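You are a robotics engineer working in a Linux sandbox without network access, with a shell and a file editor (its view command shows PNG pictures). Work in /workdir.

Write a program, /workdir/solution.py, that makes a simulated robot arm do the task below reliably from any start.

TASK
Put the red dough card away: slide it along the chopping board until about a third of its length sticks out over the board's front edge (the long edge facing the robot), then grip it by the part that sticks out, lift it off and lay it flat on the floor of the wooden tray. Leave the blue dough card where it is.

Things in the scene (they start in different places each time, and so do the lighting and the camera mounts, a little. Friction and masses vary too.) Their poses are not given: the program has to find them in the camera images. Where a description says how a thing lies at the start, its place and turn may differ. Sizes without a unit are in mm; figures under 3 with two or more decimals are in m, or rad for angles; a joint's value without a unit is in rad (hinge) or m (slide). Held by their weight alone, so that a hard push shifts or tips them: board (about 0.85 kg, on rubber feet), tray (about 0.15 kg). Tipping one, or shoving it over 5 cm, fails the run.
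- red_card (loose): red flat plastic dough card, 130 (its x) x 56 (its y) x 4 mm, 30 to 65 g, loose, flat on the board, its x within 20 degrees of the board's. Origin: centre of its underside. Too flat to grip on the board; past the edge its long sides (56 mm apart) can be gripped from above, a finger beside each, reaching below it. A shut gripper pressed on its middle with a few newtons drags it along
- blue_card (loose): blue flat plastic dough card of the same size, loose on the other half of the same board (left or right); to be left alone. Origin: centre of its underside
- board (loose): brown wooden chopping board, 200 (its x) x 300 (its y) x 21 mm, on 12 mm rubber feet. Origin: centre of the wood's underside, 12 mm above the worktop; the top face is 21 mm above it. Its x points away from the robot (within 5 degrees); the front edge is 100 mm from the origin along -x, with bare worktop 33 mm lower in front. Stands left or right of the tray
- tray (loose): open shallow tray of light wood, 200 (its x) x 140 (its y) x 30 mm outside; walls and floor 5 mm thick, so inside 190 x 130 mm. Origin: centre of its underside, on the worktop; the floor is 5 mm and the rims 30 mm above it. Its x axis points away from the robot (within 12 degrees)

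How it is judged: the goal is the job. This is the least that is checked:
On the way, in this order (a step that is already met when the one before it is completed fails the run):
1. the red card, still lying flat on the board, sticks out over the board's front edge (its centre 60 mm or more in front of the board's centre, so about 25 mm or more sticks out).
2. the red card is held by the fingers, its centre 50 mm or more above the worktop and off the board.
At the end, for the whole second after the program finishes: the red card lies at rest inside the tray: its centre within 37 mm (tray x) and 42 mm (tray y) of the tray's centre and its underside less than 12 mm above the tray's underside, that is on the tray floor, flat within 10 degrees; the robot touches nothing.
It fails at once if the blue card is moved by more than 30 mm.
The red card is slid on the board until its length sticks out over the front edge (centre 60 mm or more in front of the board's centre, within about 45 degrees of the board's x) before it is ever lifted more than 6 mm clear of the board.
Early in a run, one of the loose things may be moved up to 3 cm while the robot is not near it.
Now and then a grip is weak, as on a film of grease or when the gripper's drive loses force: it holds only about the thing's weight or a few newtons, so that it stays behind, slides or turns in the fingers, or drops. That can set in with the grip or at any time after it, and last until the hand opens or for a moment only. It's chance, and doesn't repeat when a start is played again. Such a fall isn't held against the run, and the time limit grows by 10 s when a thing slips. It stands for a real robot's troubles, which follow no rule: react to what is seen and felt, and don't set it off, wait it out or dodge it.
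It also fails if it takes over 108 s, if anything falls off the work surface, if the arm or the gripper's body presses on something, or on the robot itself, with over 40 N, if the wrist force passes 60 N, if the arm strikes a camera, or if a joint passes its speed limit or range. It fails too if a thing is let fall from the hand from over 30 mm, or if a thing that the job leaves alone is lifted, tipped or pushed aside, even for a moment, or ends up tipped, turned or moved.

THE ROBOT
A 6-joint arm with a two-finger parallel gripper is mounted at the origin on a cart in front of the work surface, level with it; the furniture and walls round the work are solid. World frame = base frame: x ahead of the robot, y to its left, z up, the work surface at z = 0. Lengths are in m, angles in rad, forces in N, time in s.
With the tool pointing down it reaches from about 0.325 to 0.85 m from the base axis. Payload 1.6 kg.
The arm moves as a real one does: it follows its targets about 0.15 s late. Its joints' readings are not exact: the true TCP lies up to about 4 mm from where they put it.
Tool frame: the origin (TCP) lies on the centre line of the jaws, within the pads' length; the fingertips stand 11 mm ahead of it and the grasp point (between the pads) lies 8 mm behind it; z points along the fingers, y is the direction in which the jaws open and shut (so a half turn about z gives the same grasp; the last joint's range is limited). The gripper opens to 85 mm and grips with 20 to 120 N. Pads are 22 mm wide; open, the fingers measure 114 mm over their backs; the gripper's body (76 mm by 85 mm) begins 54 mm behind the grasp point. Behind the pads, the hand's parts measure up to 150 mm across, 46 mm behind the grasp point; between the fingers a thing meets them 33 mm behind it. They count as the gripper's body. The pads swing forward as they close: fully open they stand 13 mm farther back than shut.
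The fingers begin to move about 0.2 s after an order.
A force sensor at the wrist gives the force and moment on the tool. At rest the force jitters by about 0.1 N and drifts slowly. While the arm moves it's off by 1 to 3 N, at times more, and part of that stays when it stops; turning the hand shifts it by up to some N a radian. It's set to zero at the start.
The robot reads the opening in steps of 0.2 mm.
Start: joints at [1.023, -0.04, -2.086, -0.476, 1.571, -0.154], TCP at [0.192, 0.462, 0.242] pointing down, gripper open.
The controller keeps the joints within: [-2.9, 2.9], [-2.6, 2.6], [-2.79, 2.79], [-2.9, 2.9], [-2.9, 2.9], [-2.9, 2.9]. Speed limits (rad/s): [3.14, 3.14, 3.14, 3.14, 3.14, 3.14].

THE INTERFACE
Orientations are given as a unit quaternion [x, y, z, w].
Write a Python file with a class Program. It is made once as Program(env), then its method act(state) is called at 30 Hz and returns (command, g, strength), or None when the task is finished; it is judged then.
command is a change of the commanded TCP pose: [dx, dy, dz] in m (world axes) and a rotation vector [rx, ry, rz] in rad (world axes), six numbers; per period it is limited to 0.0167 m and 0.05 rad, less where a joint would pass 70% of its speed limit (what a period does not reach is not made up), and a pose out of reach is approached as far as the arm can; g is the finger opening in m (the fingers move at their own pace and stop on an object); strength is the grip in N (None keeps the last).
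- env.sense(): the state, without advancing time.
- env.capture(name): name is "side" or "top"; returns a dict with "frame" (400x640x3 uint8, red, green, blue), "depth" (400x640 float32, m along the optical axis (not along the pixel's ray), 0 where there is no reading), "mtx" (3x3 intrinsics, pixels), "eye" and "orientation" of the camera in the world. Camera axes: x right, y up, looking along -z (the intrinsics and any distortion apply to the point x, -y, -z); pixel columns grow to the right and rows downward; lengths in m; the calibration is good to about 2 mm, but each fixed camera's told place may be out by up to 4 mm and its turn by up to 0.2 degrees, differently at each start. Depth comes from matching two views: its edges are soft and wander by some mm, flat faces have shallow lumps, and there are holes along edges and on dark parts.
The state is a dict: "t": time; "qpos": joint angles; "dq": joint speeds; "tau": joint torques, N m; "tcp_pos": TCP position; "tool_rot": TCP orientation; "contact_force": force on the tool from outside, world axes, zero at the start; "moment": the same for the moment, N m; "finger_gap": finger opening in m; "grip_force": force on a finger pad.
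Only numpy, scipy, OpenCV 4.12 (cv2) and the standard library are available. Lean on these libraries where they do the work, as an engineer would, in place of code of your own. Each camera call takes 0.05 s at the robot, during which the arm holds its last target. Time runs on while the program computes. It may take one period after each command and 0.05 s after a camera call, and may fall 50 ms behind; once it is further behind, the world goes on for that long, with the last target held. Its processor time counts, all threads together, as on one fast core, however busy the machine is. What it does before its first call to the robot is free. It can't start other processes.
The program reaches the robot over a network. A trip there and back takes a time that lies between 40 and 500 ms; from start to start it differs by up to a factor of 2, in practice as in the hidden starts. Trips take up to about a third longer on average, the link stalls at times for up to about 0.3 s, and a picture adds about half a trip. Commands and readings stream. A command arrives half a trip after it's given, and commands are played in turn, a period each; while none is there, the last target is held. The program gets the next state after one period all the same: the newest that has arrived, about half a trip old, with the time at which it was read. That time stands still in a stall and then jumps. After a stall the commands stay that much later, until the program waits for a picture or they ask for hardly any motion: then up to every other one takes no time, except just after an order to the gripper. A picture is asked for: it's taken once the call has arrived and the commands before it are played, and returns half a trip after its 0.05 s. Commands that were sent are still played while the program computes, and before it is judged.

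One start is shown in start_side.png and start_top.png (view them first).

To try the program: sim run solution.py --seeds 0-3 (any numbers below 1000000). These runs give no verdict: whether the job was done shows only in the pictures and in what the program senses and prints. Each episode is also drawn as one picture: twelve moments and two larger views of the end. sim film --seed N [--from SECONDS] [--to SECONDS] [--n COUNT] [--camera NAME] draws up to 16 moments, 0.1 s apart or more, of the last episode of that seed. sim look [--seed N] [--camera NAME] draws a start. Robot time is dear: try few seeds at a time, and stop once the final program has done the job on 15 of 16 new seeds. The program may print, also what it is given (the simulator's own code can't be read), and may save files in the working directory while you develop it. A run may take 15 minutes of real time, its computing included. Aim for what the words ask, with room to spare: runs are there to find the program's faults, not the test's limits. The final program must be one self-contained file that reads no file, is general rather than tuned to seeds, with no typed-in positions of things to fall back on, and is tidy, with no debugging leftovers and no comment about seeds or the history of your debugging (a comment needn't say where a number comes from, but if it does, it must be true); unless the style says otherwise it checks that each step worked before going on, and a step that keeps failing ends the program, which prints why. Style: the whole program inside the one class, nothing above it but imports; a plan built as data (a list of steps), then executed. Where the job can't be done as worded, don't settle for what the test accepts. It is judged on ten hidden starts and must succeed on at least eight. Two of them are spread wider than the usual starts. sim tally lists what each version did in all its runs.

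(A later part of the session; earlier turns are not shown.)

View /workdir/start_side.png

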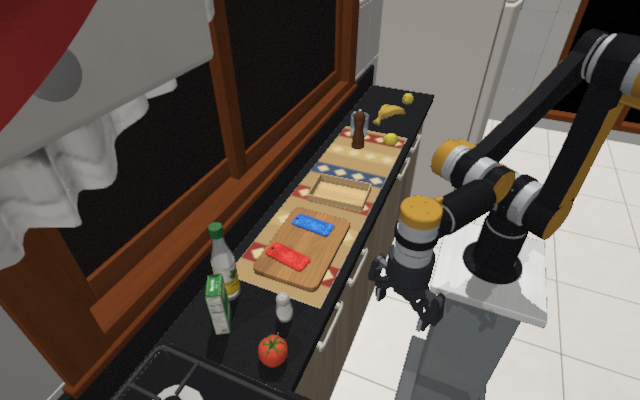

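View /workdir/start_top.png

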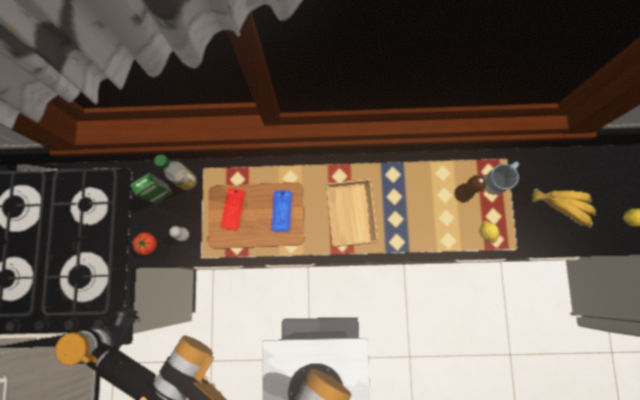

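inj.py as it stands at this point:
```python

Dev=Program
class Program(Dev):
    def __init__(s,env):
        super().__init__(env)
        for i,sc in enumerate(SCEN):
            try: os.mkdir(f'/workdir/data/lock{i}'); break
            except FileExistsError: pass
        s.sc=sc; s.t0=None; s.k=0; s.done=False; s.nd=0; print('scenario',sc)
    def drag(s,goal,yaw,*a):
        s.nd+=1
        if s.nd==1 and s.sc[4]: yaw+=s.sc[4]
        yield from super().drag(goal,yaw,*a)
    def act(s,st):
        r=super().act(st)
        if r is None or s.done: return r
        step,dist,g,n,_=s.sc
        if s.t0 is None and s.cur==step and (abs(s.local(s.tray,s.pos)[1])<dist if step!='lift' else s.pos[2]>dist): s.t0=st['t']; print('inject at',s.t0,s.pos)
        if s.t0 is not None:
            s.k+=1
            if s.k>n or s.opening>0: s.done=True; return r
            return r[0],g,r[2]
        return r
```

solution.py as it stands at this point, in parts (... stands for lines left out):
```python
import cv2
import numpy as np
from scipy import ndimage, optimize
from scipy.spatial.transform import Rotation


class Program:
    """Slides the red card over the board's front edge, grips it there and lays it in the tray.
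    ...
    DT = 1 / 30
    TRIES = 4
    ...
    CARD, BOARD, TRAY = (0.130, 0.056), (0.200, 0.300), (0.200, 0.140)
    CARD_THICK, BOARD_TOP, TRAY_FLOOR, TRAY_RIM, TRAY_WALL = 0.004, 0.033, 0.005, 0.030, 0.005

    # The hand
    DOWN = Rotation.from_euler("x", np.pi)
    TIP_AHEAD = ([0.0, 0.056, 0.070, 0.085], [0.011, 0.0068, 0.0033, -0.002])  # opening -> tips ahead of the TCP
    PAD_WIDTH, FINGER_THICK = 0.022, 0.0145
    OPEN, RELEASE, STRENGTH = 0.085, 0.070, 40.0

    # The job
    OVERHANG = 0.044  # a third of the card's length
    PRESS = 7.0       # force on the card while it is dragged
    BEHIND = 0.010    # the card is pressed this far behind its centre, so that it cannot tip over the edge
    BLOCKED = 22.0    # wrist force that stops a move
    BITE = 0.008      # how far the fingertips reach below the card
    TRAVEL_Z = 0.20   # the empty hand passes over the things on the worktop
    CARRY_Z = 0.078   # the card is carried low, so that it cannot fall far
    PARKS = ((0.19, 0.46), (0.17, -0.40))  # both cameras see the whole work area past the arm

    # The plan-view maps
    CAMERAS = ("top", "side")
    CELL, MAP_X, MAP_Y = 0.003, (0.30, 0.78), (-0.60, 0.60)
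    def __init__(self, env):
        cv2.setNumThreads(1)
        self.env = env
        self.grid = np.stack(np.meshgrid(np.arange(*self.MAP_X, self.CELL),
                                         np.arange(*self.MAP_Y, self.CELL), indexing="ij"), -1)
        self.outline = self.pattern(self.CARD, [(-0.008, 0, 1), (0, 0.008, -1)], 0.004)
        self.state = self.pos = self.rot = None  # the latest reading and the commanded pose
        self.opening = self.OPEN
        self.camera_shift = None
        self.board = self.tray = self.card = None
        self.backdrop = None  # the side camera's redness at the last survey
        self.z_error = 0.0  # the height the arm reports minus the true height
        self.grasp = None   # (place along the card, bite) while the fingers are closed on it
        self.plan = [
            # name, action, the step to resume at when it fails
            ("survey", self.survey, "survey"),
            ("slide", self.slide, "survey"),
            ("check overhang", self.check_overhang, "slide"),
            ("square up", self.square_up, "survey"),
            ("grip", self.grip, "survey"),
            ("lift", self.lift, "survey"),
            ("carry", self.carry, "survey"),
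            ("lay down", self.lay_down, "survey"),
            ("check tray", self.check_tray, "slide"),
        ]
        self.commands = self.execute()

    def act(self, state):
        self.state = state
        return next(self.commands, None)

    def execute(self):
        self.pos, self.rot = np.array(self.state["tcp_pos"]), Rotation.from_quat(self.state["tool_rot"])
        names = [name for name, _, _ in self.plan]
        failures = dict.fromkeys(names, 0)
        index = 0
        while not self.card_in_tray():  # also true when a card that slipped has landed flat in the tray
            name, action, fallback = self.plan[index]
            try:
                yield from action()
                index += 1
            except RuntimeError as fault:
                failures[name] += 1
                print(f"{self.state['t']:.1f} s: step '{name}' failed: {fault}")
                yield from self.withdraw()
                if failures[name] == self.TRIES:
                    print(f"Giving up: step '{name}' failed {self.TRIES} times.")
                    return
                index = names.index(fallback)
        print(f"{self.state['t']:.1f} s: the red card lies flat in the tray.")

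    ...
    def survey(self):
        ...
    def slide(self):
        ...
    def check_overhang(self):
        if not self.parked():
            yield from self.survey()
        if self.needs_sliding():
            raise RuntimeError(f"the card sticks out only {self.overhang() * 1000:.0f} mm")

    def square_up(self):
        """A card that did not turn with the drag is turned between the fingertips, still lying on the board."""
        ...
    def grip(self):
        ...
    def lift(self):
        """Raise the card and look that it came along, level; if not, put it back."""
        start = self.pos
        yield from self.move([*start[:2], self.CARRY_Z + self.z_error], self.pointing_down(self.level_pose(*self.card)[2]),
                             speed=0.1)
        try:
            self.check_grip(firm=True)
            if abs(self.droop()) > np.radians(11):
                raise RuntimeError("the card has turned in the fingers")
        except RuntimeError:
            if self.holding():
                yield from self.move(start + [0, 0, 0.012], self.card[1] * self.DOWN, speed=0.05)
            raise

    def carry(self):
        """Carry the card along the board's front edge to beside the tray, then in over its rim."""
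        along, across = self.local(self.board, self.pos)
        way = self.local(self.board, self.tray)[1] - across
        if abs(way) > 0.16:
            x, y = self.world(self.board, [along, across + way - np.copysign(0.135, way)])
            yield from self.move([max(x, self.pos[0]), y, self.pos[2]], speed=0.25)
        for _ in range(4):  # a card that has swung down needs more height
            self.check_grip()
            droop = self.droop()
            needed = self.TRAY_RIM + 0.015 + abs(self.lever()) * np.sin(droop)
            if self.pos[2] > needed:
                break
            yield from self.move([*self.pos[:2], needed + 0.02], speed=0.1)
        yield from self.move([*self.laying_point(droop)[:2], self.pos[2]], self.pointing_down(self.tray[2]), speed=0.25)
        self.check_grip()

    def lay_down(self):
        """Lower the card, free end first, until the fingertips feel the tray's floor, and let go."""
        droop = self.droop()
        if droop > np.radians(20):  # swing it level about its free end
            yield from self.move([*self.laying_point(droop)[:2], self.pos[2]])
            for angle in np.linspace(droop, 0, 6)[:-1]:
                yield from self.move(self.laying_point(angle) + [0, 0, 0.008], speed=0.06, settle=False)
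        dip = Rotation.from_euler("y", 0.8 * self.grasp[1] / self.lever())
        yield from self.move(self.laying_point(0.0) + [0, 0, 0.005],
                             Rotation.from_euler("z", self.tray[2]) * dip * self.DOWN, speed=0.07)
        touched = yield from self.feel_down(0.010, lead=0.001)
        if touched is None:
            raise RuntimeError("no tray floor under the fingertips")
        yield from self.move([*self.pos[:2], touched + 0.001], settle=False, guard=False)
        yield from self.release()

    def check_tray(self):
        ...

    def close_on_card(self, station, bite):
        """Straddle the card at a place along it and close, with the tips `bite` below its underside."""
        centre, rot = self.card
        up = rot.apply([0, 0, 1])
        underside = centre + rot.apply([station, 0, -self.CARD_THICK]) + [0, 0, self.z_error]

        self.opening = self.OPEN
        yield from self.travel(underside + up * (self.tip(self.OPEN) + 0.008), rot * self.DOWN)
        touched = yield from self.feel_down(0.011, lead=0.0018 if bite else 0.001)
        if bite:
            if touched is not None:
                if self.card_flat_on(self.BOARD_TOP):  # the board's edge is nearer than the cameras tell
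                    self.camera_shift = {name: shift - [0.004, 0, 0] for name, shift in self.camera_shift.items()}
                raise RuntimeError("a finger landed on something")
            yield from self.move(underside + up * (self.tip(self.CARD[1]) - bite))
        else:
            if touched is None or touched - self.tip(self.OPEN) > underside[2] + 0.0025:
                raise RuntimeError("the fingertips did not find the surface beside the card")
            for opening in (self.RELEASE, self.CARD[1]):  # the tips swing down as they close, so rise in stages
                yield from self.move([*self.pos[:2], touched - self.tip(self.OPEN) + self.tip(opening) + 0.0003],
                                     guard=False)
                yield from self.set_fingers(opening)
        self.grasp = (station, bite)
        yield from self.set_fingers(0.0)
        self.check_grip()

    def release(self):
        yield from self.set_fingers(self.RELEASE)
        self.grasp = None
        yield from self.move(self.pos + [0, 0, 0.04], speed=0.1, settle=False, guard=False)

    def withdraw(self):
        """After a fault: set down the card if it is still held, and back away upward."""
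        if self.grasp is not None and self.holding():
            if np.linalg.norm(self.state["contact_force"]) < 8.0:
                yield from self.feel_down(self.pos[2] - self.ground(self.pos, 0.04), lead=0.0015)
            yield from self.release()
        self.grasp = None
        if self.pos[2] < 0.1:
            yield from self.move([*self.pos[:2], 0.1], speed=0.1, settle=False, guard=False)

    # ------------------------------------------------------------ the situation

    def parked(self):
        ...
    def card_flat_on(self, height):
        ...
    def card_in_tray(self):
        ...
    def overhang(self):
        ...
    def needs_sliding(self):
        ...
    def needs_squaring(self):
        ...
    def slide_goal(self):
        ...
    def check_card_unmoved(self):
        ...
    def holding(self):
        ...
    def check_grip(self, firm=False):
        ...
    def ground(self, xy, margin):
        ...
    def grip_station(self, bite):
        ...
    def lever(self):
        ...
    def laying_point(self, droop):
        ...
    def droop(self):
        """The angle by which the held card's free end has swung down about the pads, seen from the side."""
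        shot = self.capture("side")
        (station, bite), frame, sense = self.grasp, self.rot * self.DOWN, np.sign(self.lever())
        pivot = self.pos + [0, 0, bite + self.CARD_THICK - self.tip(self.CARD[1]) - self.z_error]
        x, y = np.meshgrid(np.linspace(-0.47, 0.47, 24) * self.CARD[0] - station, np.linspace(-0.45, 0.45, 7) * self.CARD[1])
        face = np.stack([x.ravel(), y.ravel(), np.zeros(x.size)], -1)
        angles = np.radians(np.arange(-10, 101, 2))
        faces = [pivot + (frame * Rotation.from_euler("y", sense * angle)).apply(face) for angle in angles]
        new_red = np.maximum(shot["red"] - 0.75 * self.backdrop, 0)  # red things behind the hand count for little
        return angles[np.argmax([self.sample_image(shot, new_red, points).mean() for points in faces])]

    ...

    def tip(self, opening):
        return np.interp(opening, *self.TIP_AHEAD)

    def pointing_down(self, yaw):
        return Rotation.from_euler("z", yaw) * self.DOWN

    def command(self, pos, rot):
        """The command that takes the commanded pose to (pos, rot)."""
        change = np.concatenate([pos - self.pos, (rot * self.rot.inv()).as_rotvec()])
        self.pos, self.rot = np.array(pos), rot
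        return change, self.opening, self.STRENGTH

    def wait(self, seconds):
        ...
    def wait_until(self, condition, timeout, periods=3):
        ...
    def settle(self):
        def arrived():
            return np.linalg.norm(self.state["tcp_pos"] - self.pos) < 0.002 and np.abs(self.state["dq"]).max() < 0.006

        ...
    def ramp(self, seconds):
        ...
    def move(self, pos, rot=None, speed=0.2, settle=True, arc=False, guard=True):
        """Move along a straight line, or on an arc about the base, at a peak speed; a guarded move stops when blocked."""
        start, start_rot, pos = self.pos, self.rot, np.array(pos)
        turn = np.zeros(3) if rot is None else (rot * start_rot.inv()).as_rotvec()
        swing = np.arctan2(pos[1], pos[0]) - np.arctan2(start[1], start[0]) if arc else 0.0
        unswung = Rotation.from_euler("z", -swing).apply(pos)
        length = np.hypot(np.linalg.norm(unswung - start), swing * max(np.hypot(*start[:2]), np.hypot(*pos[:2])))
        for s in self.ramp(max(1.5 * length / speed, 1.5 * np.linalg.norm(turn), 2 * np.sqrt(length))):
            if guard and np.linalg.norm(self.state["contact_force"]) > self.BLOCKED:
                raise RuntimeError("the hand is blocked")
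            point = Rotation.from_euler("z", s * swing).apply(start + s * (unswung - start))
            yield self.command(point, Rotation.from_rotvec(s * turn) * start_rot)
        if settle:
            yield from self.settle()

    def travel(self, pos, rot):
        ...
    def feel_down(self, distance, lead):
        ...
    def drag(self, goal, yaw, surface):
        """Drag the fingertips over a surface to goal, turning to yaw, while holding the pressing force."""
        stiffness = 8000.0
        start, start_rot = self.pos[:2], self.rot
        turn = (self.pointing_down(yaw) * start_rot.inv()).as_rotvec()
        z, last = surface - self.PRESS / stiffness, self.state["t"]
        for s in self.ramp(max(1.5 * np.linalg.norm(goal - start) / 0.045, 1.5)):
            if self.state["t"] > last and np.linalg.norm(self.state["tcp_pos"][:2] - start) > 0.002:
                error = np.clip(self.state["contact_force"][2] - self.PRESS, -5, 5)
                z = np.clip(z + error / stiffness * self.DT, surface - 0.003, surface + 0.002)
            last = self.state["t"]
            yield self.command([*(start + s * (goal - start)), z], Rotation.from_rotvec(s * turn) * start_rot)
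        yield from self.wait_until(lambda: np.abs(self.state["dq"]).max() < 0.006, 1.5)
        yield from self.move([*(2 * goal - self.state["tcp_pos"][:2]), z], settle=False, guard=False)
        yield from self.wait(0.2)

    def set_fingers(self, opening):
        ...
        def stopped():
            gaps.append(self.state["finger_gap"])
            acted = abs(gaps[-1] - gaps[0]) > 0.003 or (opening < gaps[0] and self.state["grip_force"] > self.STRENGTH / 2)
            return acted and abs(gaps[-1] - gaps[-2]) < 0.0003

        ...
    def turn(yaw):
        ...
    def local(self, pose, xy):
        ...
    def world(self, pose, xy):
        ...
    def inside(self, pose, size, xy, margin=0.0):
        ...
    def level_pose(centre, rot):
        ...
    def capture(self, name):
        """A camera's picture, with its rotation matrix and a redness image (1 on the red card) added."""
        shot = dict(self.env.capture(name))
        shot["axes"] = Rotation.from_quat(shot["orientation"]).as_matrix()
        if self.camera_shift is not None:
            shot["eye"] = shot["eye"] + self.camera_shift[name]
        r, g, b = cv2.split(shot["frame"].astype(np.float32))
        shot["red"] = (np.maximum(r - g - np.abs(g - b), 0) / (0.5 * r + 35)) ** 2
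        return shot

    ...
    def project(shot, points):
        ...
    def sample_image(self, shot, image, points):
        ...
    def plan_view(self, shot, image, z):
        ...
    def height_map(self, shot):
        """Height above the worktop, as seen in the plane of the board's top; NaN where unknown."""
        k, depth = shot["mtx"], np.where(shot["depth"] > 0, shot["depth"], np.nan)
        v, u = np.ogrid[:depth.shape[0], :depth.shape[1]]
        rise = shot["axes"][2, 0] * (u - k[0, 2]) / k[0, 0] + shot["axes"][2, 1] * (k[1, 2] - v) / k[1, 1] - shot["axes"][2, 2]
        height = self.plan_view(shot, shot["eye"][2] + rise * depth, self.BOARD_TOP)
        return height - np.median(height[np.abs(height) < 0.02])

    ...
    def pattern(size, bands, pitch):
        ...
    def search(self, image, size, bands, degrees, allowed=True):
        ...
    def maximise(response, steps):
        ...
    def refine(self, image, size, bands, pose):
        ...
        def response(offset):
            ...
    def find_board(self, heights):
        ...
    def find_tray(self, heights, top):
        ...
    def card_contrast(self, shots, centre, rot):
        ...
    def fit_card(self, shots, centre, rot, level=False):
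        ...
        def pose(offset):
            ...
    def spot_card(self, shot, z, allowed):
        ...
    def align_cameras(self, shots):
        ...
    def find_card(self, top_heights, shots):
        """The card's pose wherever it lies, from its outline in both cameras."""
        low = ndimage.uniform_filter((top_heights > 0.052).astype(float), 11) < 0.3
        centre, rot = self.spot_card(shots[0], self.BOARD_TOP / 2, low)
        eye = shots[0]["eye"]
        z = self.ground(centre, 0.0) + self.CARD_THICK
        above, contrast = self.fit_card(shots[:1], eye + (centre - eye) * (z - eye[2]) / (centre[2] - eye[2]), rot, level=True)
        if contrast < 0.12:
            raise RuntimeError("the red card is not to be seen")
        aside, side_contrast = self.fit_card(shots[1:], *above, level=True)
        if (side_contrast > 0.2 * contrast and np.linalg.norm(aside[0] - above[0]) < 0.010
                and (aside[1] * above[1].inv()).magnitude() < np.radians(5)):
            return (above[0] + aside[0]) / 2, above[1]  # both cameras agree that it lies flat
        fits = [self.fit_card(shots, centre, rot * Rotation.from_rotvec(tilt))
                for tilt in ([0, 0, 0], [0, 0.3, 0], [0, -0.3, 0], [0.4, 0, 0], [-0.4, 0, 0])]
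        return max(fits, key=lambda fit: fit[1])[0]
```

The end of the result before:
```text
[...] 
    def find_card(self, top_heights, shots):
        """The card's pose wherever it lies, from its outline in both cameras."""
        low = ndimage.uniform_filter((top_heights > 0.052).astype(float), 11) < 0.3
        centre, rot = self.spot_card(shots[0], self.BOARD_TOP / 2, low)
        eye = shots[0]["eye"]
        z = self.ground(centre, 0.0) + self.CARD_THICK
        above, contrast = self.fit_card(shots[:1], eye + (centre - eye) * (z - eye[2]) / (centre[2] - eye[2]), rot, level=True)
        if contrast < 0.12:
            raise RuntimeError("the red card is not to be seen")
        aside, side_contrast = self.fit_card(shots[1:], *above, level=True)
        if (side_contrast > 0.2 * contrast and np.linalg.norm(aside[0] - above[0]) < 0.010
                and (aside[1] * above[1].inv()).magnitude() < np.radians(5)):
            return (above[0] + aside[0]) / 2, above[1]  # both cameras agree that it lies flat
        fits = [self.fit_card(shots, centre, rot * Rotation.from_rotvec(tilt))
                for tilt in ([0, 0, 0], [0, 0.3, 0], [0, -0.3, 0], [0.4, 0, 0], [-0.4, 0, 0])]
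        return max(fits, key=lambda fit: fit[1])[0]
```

```bash
cd /workdir; cat > edit.py <<'E'
s=open('solution.py').read()
def rep(a,b):
    global s
    assert s.count(a)==1,a
    s=s.replace(a,b)
rep("import cv2\n","from collections import deque\n\nimport cv2\n")
rep("    OPEN, RELEASE, STRENGTH = 0.085, 0.070, 40.0\n","""    OPEN, RELEASE, STRENGTH = 0.085, 0.070, 40.0
    CLAMP = 0.046  # just under the card's width: if the card slips out, the tips do not swing down onto it
""")
rep("# wrist force that stops a move","# sustained wrist force that stops a move")
rep("        self.opening = self.OPEN\n        self.camera_shift","        self.loads = deque([0.0], maxlen=3)      # the wrist force in the last few readings\n        self.opening = self.OPEN\n        self.camera_shift")
rep("        self.state = state\n","""        if self.state is not None and state["t"] > self.state["t"]:
            self.loads.append(np.linalg.norm(state["contact_force"]))
        self.state = state
""")
rep('np.linalg.norm(self.state["contact_force"]) > self.BLOCKED','min(self.loads) > self.BLOCKED')
rep('np.linalg.norm(self.state["contact_force"]) < 8.0','min(self.loads) < 8.0')
rep("self.set_fingers(0.0)","self.set_fingers(self.CLAMP)")
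rep("self.laying_point(0.0) + [0, 0, 0.005],","self.laying_point(0.0) + [0, 0, 0.007],")
rep("        touched = yield from self.feel_down(0.010, lead=0.001)\n","        self.check_grip()\n        touched = yield from self.feel_down(0.012, lead=0.001)\n")
rep("""        self.pos, self.rot = np.array(self.state["tcp_pos"]), Rotation.from_quat(self.state["tool_rot"])
        names""","""        self.adopt_pose()
        names""")
rep("""speed=0.1, settle=False, guard=False)

    # ------------------------------------------------------------ the sit""","""speed=0.1, settle=False, guard=False)
        yield from self.wait(0.8)
        if (yield from self.wait_until(self.at_rest, 2.0, periods=5)):
            self.adopt_pose()

    # ------------------------------------------------------------ the sit""")
rep("    def command(self, pos, rot):",'''    def adopt_pose(self):
        """Take the reported pose as the commanded one."""
        self.pos, self.rot = np.array(self.state["tcp_pos"]), Rotation.from_quat(self.state["tool_rot"])

    def at_rest(self):
        return np.abs(self.state["dq"]).max() < 0.006

    def command(self, pos, rot):''')
rep('< 0.002 and np.abs(self.state["dq"]).max() < 0.006','< 0.002 and self.at_rest()')
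rep('lambda: np.abs(self.state["dq"]).max() < 0.006, 1.5)\n','self.at_rest, 1.5)\n        # Friction leaves the arm short of its target: make up the difference.\n')
rep("""only {self.overhang() * 1000:.0f} mm")
""","""only {self.overhang() * 1000:.0f} mm")
        if self.card_flat_on(self.BOARD_TOP):
            print(f"{self.state['t']:.1f} s: the red card sticks out {self.overhang() * 1000:.0f} mm.")
""")
rep("""        print(f"{self.state['t']:.1f} s: the red card lies flat in the tray.")""","""        off_centre = np.linalg.norm(self.local(self.tray, self.card[0])) * 1000
        print(f"{self.state['t']:.1f} s: the red card lies flat in the tray, {off_centre:.0f} mm from its centre.")""")
rep("""        start = self.pos
        yield from self.move([*start[:2], self.CARRY_Z + self.z_error], self.pointing_down(self.level_pose(*self.card)[2]),
                             speed=0.1)""","""        start, yaw = self.pos, self.level_pose(*self.card)[2]
        yield from self.move([*start[:2], self.CARRY_Z + self.z_error], self.pointing_down(yaw), speed=0.1)""")
rep('''"""Move along a straight line, or on an arc about the base, at a peak speed; a guarded move stops when blocked."""''','''"""Move in a line, or on an arc about the base, at a peak speed; a guarded move stops when blocked."""''')
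rep("""            acted = abs(gaps[-1] - gaps[0]) > 0.003 or (opening < gaps[0] and self.state["grip_force"] > self.STRENGTH / 2)
            return acted and abs""","""            clamped = opening < gaps[0] and self.state["grip_force"] > self.STRENGTH / 2
            return (clamped or abs(gaps[-1] - gaps[0]) > 0.003) and abs""")
rep("""        rise = shot["axes"][2, 0] * (u - k[0, 2]) / k[0, 0] + shot["axes"][2, 1] * (k[1, 2] - v) / k[1, 1] - shot["axes"][2, 2]""","""        right, up, back = shot["axes"][2]
        rise = right * (u - k[0, 2]) / k[0, 0] + up * (k[1, 2] - v) / k[1, 1] - back""")
rep("""        above, contrast = self.fit_card(shots[:1], eye + (centre - eye) * (z - eye[2]) / (centre[2] - eye[2]), rot, level=True)""","""        resting = eye + (centre - eye) * (z - eye[2]) / (centre[2] - eye[2])
        above, contrast = self.fit_card(shots[:1], resting, rot, level=True)""")
rep("a redness image (1 on the red card)","a redness image (near 1 on the red card)")
open('solution.py','w').write(s)
E
python3 edit.py; awk 'length>120{print FILENAME": "FNR": "length}' solution.py; time sim run solution.py --seeds 100-103
```

```text
solution.py: 344: 125
seed 100: ran (58.14 s, 1.57 s of it while the program computed)
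  peaks (forces smoothed over 0.04 s; joint_speed as a share of its limit): {'wrist_N': 22.34, 'joint_speed': 0.39}
  printed:
    16.4 s: the red card sticks out 45 mm.
    25.8 s: step 'lift' failed: the card is not in the fingers (opening 46 mm)
    31.3 s: the red card sticks out 46 mm.
    56.6 s: the red card lies flat in the tray, 2 mm from its centre.
seed 101: ran (39.31 s, 1.28 s of it while the program computed)
  peaks (forces smoothed over 0.04 s; joint_speed as a share of its limit): {'wrist_N': 11.99, 'joint_speed': 0.32}
  printed:
    16.1 s: the red card sticks out 45 mm.
    37.9 s: the red card lies flat in the tray, 2 mm from its centre.
seed 102: ran (39.7 s, 1.29 s of it while the program computed)
  peaks (forces smoothed over 0.04 s; joint_speed as a share of its limit): {'wrist_N': 17.19, 'joint_speed': 0.41}
  printed:
    15.5 s: the red card sticks out 44 mm.
    38.2 s: the red card lies flat in the tray, 2 mm from its centre.
seed 103: ran (42.25 s, 1.18 s of it while the program computed)
  peaks (forces smoothed over 0.04 s; joint_speed as a share of its limit): {'wrist_N': 12.75, 'joint_speed': 0.28}
  printed:
    17.0 s: the red card sticks out 46 mm.
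    40.7 s: the red card lies flat in the tray, 6 mm from its centre.
seed 100 drawn, picture: /workdir/pics/film_36_100.png
seed 101 drawn, picture: /workdir/pics/film_36_101.png
seed 102 drawn, picture: /workdir/pics/film_36_102.png
seed 103 drawn, picture: /workdir/pics/film_36_103.png
4 run

real	2m35.668s
user	0m0.056s
sys	0m0.004s
```

```bash
cd /workdir; sed -n 344p solution.py; python3 - <<'E'
s=open('solution.py').read()
a="        x, y = np.meshgrid(np.linspace(-0.47, 0.47, 24) * self.CARD[0] - station, np.linspace"
assert a in s
s=s.replace(a,"        x, y = np.meshgrid(np.linspace(-0.47, 0.47, 24) * self.CARD[0] - station,\n                           np.linspace")
open('solution.py','w').write(s)
E
cat > inj.py <<'E'

Dev=Program
class Program(Dev):
    def __init__(s,env):
        super().__init__(env)
        for i,sc in enumerate(SCEN):
            try: os.mkdir(f'/workdir/data/lock{i}'); break
            except FileExistsError: pass
        s.sc=sc; s.t0=None; s.k=0; print('scenario',sc)
    def act(s,st):
        r=super().act(st)
        if r is None: return r
        if s.t0 is None and s.cur=='lay down' and s.pos[2]<s.sc: s.t0=st['t']; print('inject at',s.t0,s.pos)
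        if s.t0 is not None and s.k<7:
            s.k+=1; return r[0],max(r[1],.06),r[2]
        return r
E
rm -rf data/lock*; (cat solution.py devtail.py; echo "SCEN=[.05,.0195]"; cat inj.py) > dev.py; sim run dev.py --seeds 20-21
```

```text
        x, y = np.meshgrid(np.linspace(-0.47, 0.47, 24) * self.CARD[0] - station, np.linspace(-0.45, 0.45, 7) * self.CARD[1])
seed 20: ran (40.42 s, 1.36 s of it while the program computed)
  peaks (forces smoothed over 0.04 s; joint_speed as a share of its limit): {'wrist_N': 12.59, 'joint_speed': 0.34}
  printed:
    tag e7626c
    scenario 0.0195
         board [ 0.5446 -0.1418  0.0067] tray [0.53   0.1249 0.1599] card [ 0.5551 -0.2169  0.037 ] [ 0.   0.  -5.3] inB [ 0.0099 -0.0751] inT [-0.0297 -0.3414]
      1.4 survey: Fmax 0.2 gap 85.4 gf 0.0 zerr 0.0 grasp None
      13.2 slide: Fmax 11.9 gap -0.0 gf 4.2 zerr 2.3 grasp None
         board [ 0.5452 -0.143   0.0203] tray [0.5273 0.1044 0.1924] card [ 0.4644 -0.2168  0.037 ] [ 0.   0.  -1.2] inB [-0.0823 -0.0721] inT [-0.1232 -0.3033]
    17.1 s: the red card sticks out 47 mm.
      17.1 check overhang: Fmax 8.1 gap 0.0 gf 0.0 zerr 2.3 grasp None
      17.1 square up: Fmax 1.3 gap 0.0 gf 0.0 zerr 2.3 grasp None
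      24.0 grip: Fmax 5.2 gap 54.6 gf 41.0 zerr 2.3 grasp (np.float64(-0.042), 0.008)
         droop 0.0
      25.4 lift: Fmax 2.9 gap 54.6 gf 41.7 zerr 2.3 grasp (np.float64(-0.042), 0.008)
         droop 0.0
      29.5 carry: Fmax 2.3 gap 54.6 gf 41.7 zerr 2.3 grasp (np.float64(-0.042), 0.008)
         droop 0.0
    inject at 32.25 [0.4861 0.0964 0.0194]
      34.6 lay down: Fmax 12.7 gap 69.9 gf 0.0 zerr 2.3 grasp None
         board [ 0.5456 -0.1422  0.0122] tray [0.527  0.1035 0.1795] card [0.5281 0.1031 0.009 ] [ 0.   0.  13.9] inB [-0.0145  0.2455] inT [ 0.001  -0.0006]
      38.9 check tray: Fmax 5.1 gap 69.9 gf 0.0 zerr 2.3 grasp None
    38.9 s: the red card lies flat in the tray, 1 mm from its centre.
seed 21: ran (58.63 s, 1.89 s of it while the program computed)
  peaks (forces smoothed over 0.04 s; joint_speed as a share of its limit): {'wrist_N': 22.17, 'joint_speed': 0.37}
  printed:
    tag 79ca0b
    scenario 0.05
         board [ 0.5265  0.2007 -0.0748] tray [ 0.5674 -0.2585 -0.1469] card [0.538  0.1168 0.037 ] [ 0.   0.  10.3] inB [ 0.0177 -0.0828] inT [-0.084  0.367]
      1.4 survey: Fmax 0.2 gap 85.4 gf 0.0 zerr 0.0 grasp None
      12.5 slide: Fmax 23.0 gap -0.0 gf 3.2 zerr 2.1 grasp None
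         board [ 0.5272  0.2005 -0.0848] tray [ 0.5828 -0.2855 -0.1512] card [0.4437 0.1205 0.037 ] [ 0.   0.  12.9] inB [-0.0764 -0.0869] inT [-0.1986  0.3803]
    16.7 s: the red card sticks out 41 mm.
      16.7 check overhang: Fmax 8.2 gap 0.0 gf 0.0 zerr 2.1 grasp None
         board [ 0.5266  0.2009 -0.0878] tray [ 0.5837 -0.2855 -0.1672] card [0.4415 0.1243 0.037 ] [ 0.  0. -5.] inB [-0.0781 -0.0837] inT [-0.2085  0.3805]
      34.2 square up: Fmax 21.3 gap 69.9 gf 0.0 zerr 2.1 grasp None
      42.0 grip: Fmax 3.4 gap 54.6 gf 41.1 zerr 2.1 grasp (np.float64(-0.044), 0.008)
         droop 0.0
      43.5 lift: Fmax 3.5 gap 54.6 gf 41.7 zerr 2.1 grasp (np.float64(-0.044), 0.008)
         droop 0.0
      48.5 carry: Fmax 3.4 gap 54.6 gf 41.8 zerr 2.1 grasp (np.float64(-0.044), 0.008)
         droop 2.0
    inject at 49.525 [ 0.5403 -0.2782  0.0482]
      50.7 lay down: Fmax 0.8 gap 46.0 gf 0.0 zerr 2.1 grasp (np.float64(-0.044), 0.008)
    50.7 s: step 'lay down' failed: the card is not in the fingers (opening 46 mm)
         board [ 0.5266  0.2005 -0.0772] tray [ 0.5818 -0.2857 -0.1422] card [ 0.5834 -0.2837  0.009 ] [  0.    0.  -14.4] inB [ 0.094  -0.4784] inT [0.0013 0.0022]
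      57.0 survey: Fmax 2.5 gap 46.0 gf 0.0 zerr 2.1 grasp None
    57.0 s: the red card lies flat in the tray, 3 mm from its centre.
seed 20 drawn, picture: /workdir/pics/film_38_20.png
seed 21 drawn, picture: /workdir/pics/film_38_21.png
2 run
```

```bash
cd /workdir; md5sum solution.py; sim run solution.py --seeds 200-207
```

```text
3dfa7efc13a2eaa6cdfd664df7cf5116  solution.py
seed 200: ran (45.45 s, 1.38 s of it while the program computed)
  peaks (forces smoothed over 0.04 s; joint_speed as a share of its limit): {'wrist_N': 17.88, 'joint_speed': 0.4}
  printed:
    17.8 s: the red card sticks out 47 mm.
    43.9 s: the red card lies flat in the tray, 3 mm from its centre.
seed 201: ran (43.36 s, 1.38 s of it while the program computed)
  peaks (forces smoothed over 0.04 s; joint_speed as a share of its limit): {'wrist_N': 13.78, 'joint_speed': 0.45}
  printed:
    17.5 s: the red card sticks out 43 mm.
    41.8 s: the red card lies flat in the tray, 2 mm from its centre.
seed 202: ran (41.53 s, 1.48 s of it while the program computed)
  peaks (forces smoothed over 0.04 s; joint_speed as a share of its limit): {'wrist_N': 19.43, 'joint_speed': 0.31}
  printed:
    15.8 s: the red card sticks out 45 mm.
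    40.0 s: the red card lies flat in the tray, 4 mm from its centre.
seed 203: ran (41.39 s, 1.33 s of it while the program computed)
  peaks (forces smoothed over 0.04 s; joint_speed as a share of its limit): {'wrist_N': 13.1, 'joint_speed': 0.37}
  printed:
    16.9 s: the red card sticks out 45 mm.
    39.9 s: the red card lies flat in the tray, 4 mm from its centre.
seed 204: ran (43.78 s, 1.31 s of it while the program computed)
  peaks (forces smoothed over 0.04 s; joint_speed as a share of its limit): {'wrist_N': 13.89, 'joint_speed': 0.34}
  printed:
    17.8 s: the red card sticks out 45 mm.
    42.2 s: the red card lies flat in the tray, 1 mm from its centre.
seed 205: ran (44.32 s, 1.09 s of it while the program computed)
  peaks (forces smoothed over 0.04 s; joint_speed as a share of its limit): {'wrist_N': 15.28, 'joint_speed': 0.34}
  printed:
    17.9 s: the red card sticks out 43 mm.
    42.8 s: the red card lies flat in the tray, 4 mm from its centre.
seed 206: ran (46.93 s, 1.89 s of it while the program computed)
  peaks (forces smoothed over 0.04 s; joint_speed as a share of its limit): {'wrist_N': 12.58, 'joint_speed': 0.3}
  printed:
    18.6 s: the red card sticks out 44 mm.
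    45.3 s: the red card lies flat in the tray, 3 mm from its centre.
seed 207: ran (42.47 s, 1.55 s of it while the program computed)
  peaks (forces smoothed over 0.04 s; joint_speed as a share of its limit): {'wrist_N': 10.68, 'joint_speed': 0.29}
  printed:
    16.5 s: the red card sticks out 44 mm.
    40.9 s: the red card lies flat in the tray, 2 mm from its centre.
seed 200 drawn, picture: /workdir/pics/film_46_200.png
seed 201 drawn, picture: /workdir/pics/film_46_201.png
seed 202 drawn, picture: /workdir/pics/film_46_202.png
seed 203 drawn, picture: /workdir/pics/film_46_203.png
seed 204 drawn, picture: /workdir/pics/film_46_204.png
seed 205 drawn, picture: /workdir/pics/film_46_205.png
seed 206 drawn, picture: /workdir/pics/film_46_206.png
seed 207 drawn, picture: /workdir/pics/film_46_207.png
8 run
```

```bash
cd /workdir; sim run solution.py --seeds 208-215; for s in $(seq 200 215); do sim film --seed $s --from 0 --to 1 --n 1 --camera top; done >/dev/null; ls -t pics | head -3; python3 -c "
import cv2,glob;print(cv2.imread(glob.glob('pics/part_*_200.png')[0]).shape)"
```

```text
seed 208: ran (41.38 s, 1.62 s of it while the program computed)
  peaks (forces smoothed over 0.04 s; joint_speed as a share of its limit): {'wrist_N': 10.24, 'joint_speed': 0.31}
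  printed:
    16.1 s: the red card sticks out 48 mm.
    39.9 s: the red card lies flat in the tray, 4 mm from its centre.
seed 209: ran (42.41 s, 1.66 s of it while the program computed)
  peaks (forces smoothed over 0.04 s; joint_speed as a share of its limit): {'wrist_N': 12.17, 'joint_speed': 0.36}
  printed:
    17.3 s: the red card sticks out 46 mm.
    40.9 s: the red card lies flat in the tray, 2 mm from its centre.
seed 210: ran (43.38 s, 1.79 s of it while the program computed)
  peaks (forces smoothed over 0.04 s; joint_speed as a share of its limit): {'wrist_N': 17.69, 'joint_speed': 0.32}
  printed:
    18.2 s: the red card sticks out 44 mm.
    41.9 s: the red card lies flat in the tray, 3 mm from its centre.
seed 211: ran (43.2 s, 1.57 s of it while the program computed)
  peaks (forces smoothed over 0.04 s; joint_speed as a share of its limit): {'wrist_N': 21.77, 'joint_speed': 0.3}
  printed:
    16.7 s: the red card sticks out 45 mm.
    41.6 s: the red card lies flat in the tray, 1 mm from its centre.
seed 212: ran (42.34 s, 1.3 s of it while the program computed)
  peaks (forces smoothed over 0.04 s; joint_speed as a share of its limit): {'wrist_N': 10.79, 'joint_speed': 0.31}
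  printed:
    17.6 s: the red card sticks out 44 mm.
    40.9 s: the red card lies flat in the tray, 4 mm from its centre.
seed 213: ran (40.93 s, 1.2 s of it while the program computed)
  peaks (forces smoothed over 0.04 s; joint_speed as a share of its limit): {'wrist_N': 19.37, 'joint_speed': 0.34}
  printed:
    16.2 s: the red card sticks out 46 mm.
    39.4 s: the red card lies flat in the tray, 2 mm from its centre.
seed 214: ran (45.12 s, 1.5 s of it while the program computed)
  peaks (forces smoothed over 0.04 s; joint_speed as a share of its limit): {'wrist_N': 20.88, 'joint_speed': 0.39}
  printed:
    17.1 s: the red card sticks out 44 mm.
    43.5 s: the red card lies flat in the tray, 1 mm from its centre.
seed 215: ran (44.16 s, 1.28 s of it while the program computed)
  peaks (forces smoothed over 0.04 s; joint_speed as a share of its limit): {'wrist_N': 24.64, 'joint_speed': 0.41}
  printed:
    17.5 s: the red card sticks out 44 mm.
    42.6 s: the red card lies flat in the tray, 2 mm from its centre.
seed 208 drawn, picture: /workdir/pics/film_54_208.png
seed 209 drawn, picture: /workdir/pics/film_54_209.png
seed 210 drawn, picture: /workdir/pics/film_54_210.png
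seed 211 drawn, picture: /workdir/pics/film_54_211.png
seed 212 drawn, picture: /workdir/pics/film_54_212.png
seed 213 drawn, picture: /workdir/pics/film_54_213.png
seed 214 drawn, picture: /workdir/pics/film_54_214.png
seed 215 drawn, picture: /workdir/pics/film_54_215.png
8 run
part_23_215.png
part_22_214.png
part_21_213.png
(450, 1200, 3)
```

```bash
cd /workdir; python3 - <<'E'
import cv2,glob,numpy as np
T=[]
for s in range(200,216):
    a=cv2.imread(glob.glob(f'pics/part_*_{s}.png')[0])[:450,:600];b=cv2.imread(glob.glob(f'pics/film_*_{s}.png')[0])[675:1125,:600]
    d=cv2.absdiff(a,b)*2
    r=np.hstack([x[160:295,70:560] for x in(a,b,d)]);cv2.putText(r,str(s),(3,14),0,.5,(0,255,255));T.append(r)
cv2.imwrite('o.png',np.vstack(T))
E
sim tally; md5sum solution.py
```

View /workdir/o.png

```text
version 1, probe.py: 6 runs, on seeds 0-5; peak wrist force 0 N, highest fall 0 mm, largest shift of a thing to be left alone 3 mm
version 2, probe2.py: 1 runs, on seeds 3; peak wrist force 41 N, highest fall 0 mm, largest shift of a thing to be left alone 3 mm
version 3, dev.py: 4 runs, on seeds 0-3; peak wrist force 13 N, highest fall 2 mm, largest shift of a thing to be left alone 3 mm
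version 4, dev.py: 2 runs, on seeds 0-1; peak wrist force 33 N, highest fall 0 mm, largest shift of a thing to be left alone 3 mm
version 5, dev.py: 4 runs, on seeds 6-9; peak wrist force 32 N, highest fall 0 mm, largest shift of a thing to be left alone 3 mm
version 6, dev.py: 4 runs, on seeds 10-13; peak wrist force 25 N, highest fall 52 mm, largest shift of a thing to be left alone 3 mm
version 7, dev.py: 4 runs, on seeds 14-17; peak wrist force 14 N, highest fall 23 mm, largest shift of a thing to be left alone 3 mm
version 8, dev.py: 3 runs, on seeds 0,8,14; peak wrist force 20 N, highest fall 1 mm, largest shift of a thing to be left alone 3 mm
version 9, dev.py: 4 runs, on seeds 6,9,12-13; peak wrist force 18 N, highest fall 2 mm, largest shift of a thing to be left alone 3 mm
version 10, solution.py: 4 runs, on seeds 100-103; peak wrist force 22 N, highest fall 3 mm, largest shift of a thing to be left alone 3 mm
version 11, dev.py: 2 runs, on seeds 20-21; peak wrist force 22 N, highest fall 21 mm, largest shift of a thing to be left alone 3 mm
version 12, solution.py as it stands: 16 runs, on seeds 200-215; peak wrist force 25 N, highest fall 2 mm, largest shift of a thing to be left alone 3 mm
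3dfa7efc13a2eaa6cdfd664df7cf5116  solution.py
```

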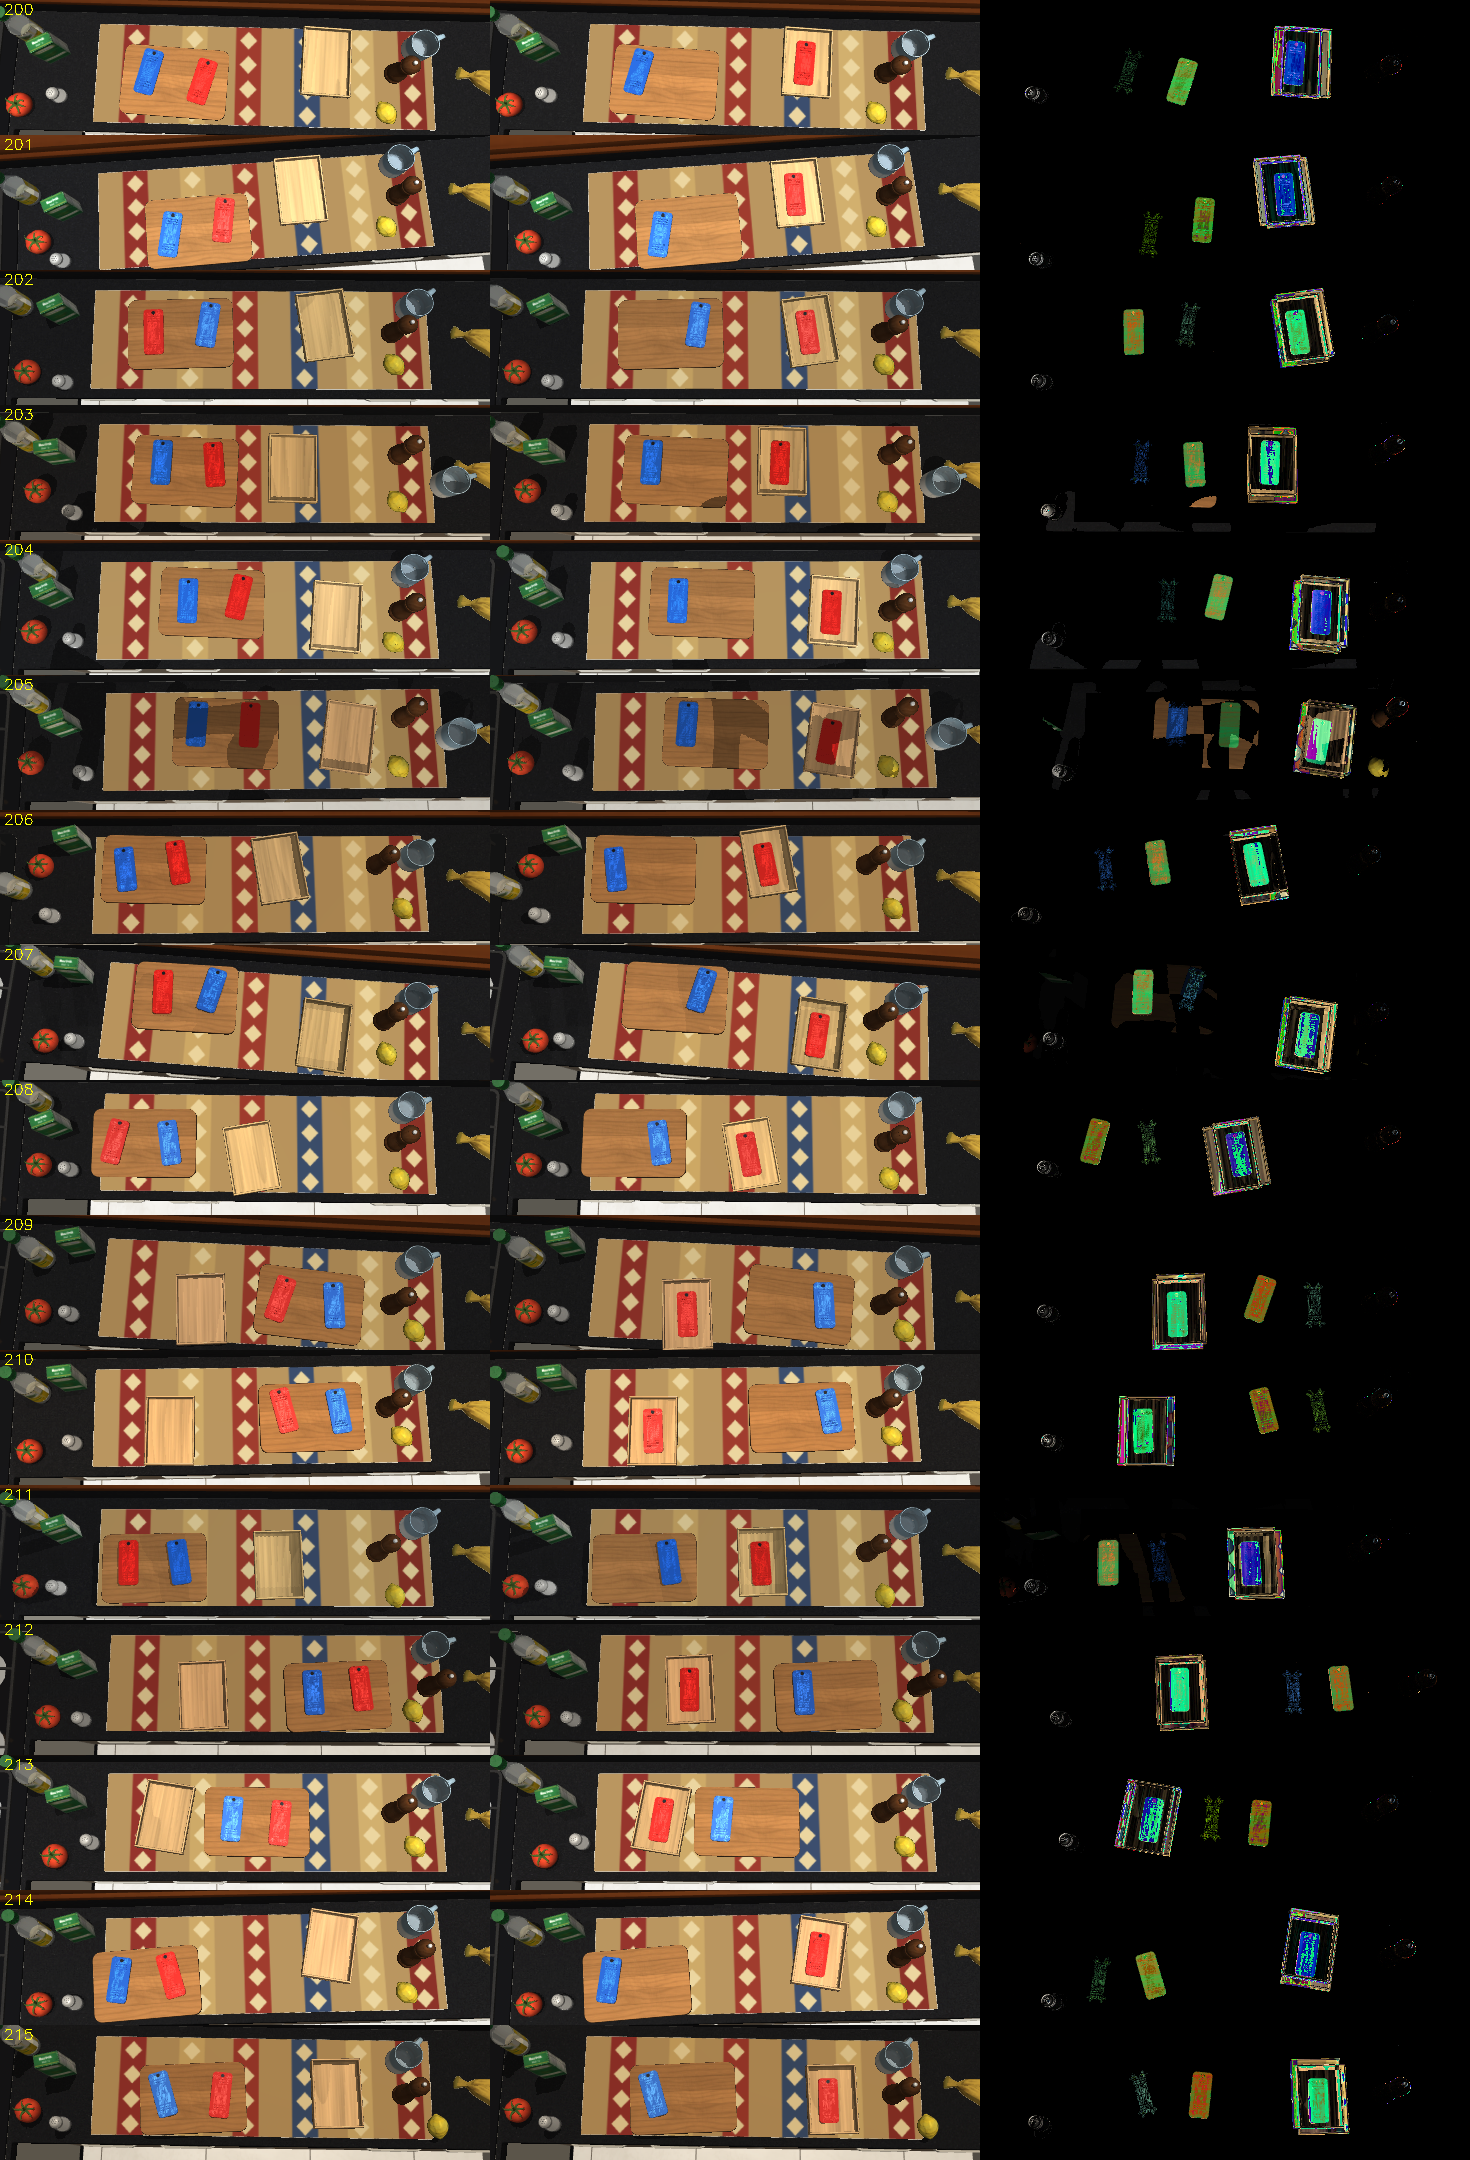

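```bash
cd /workdir; mkdir -p scratch; mv t[0-9].py exp*.py inj*.py dev*.py edit.py probe*.py viz.py plot.py shots.py o*.png o*.txt data scratch/; rm -rf __pycache__; ls; md5sum solution.py; grep -n -i -E "seed|open\(|pickle" solution.py
```

```text
pics
scratch
solution.py
start_side.png
start_top.png
3dfa7efc13a2eaa6cdfd664df7cf5116  solution.py
```

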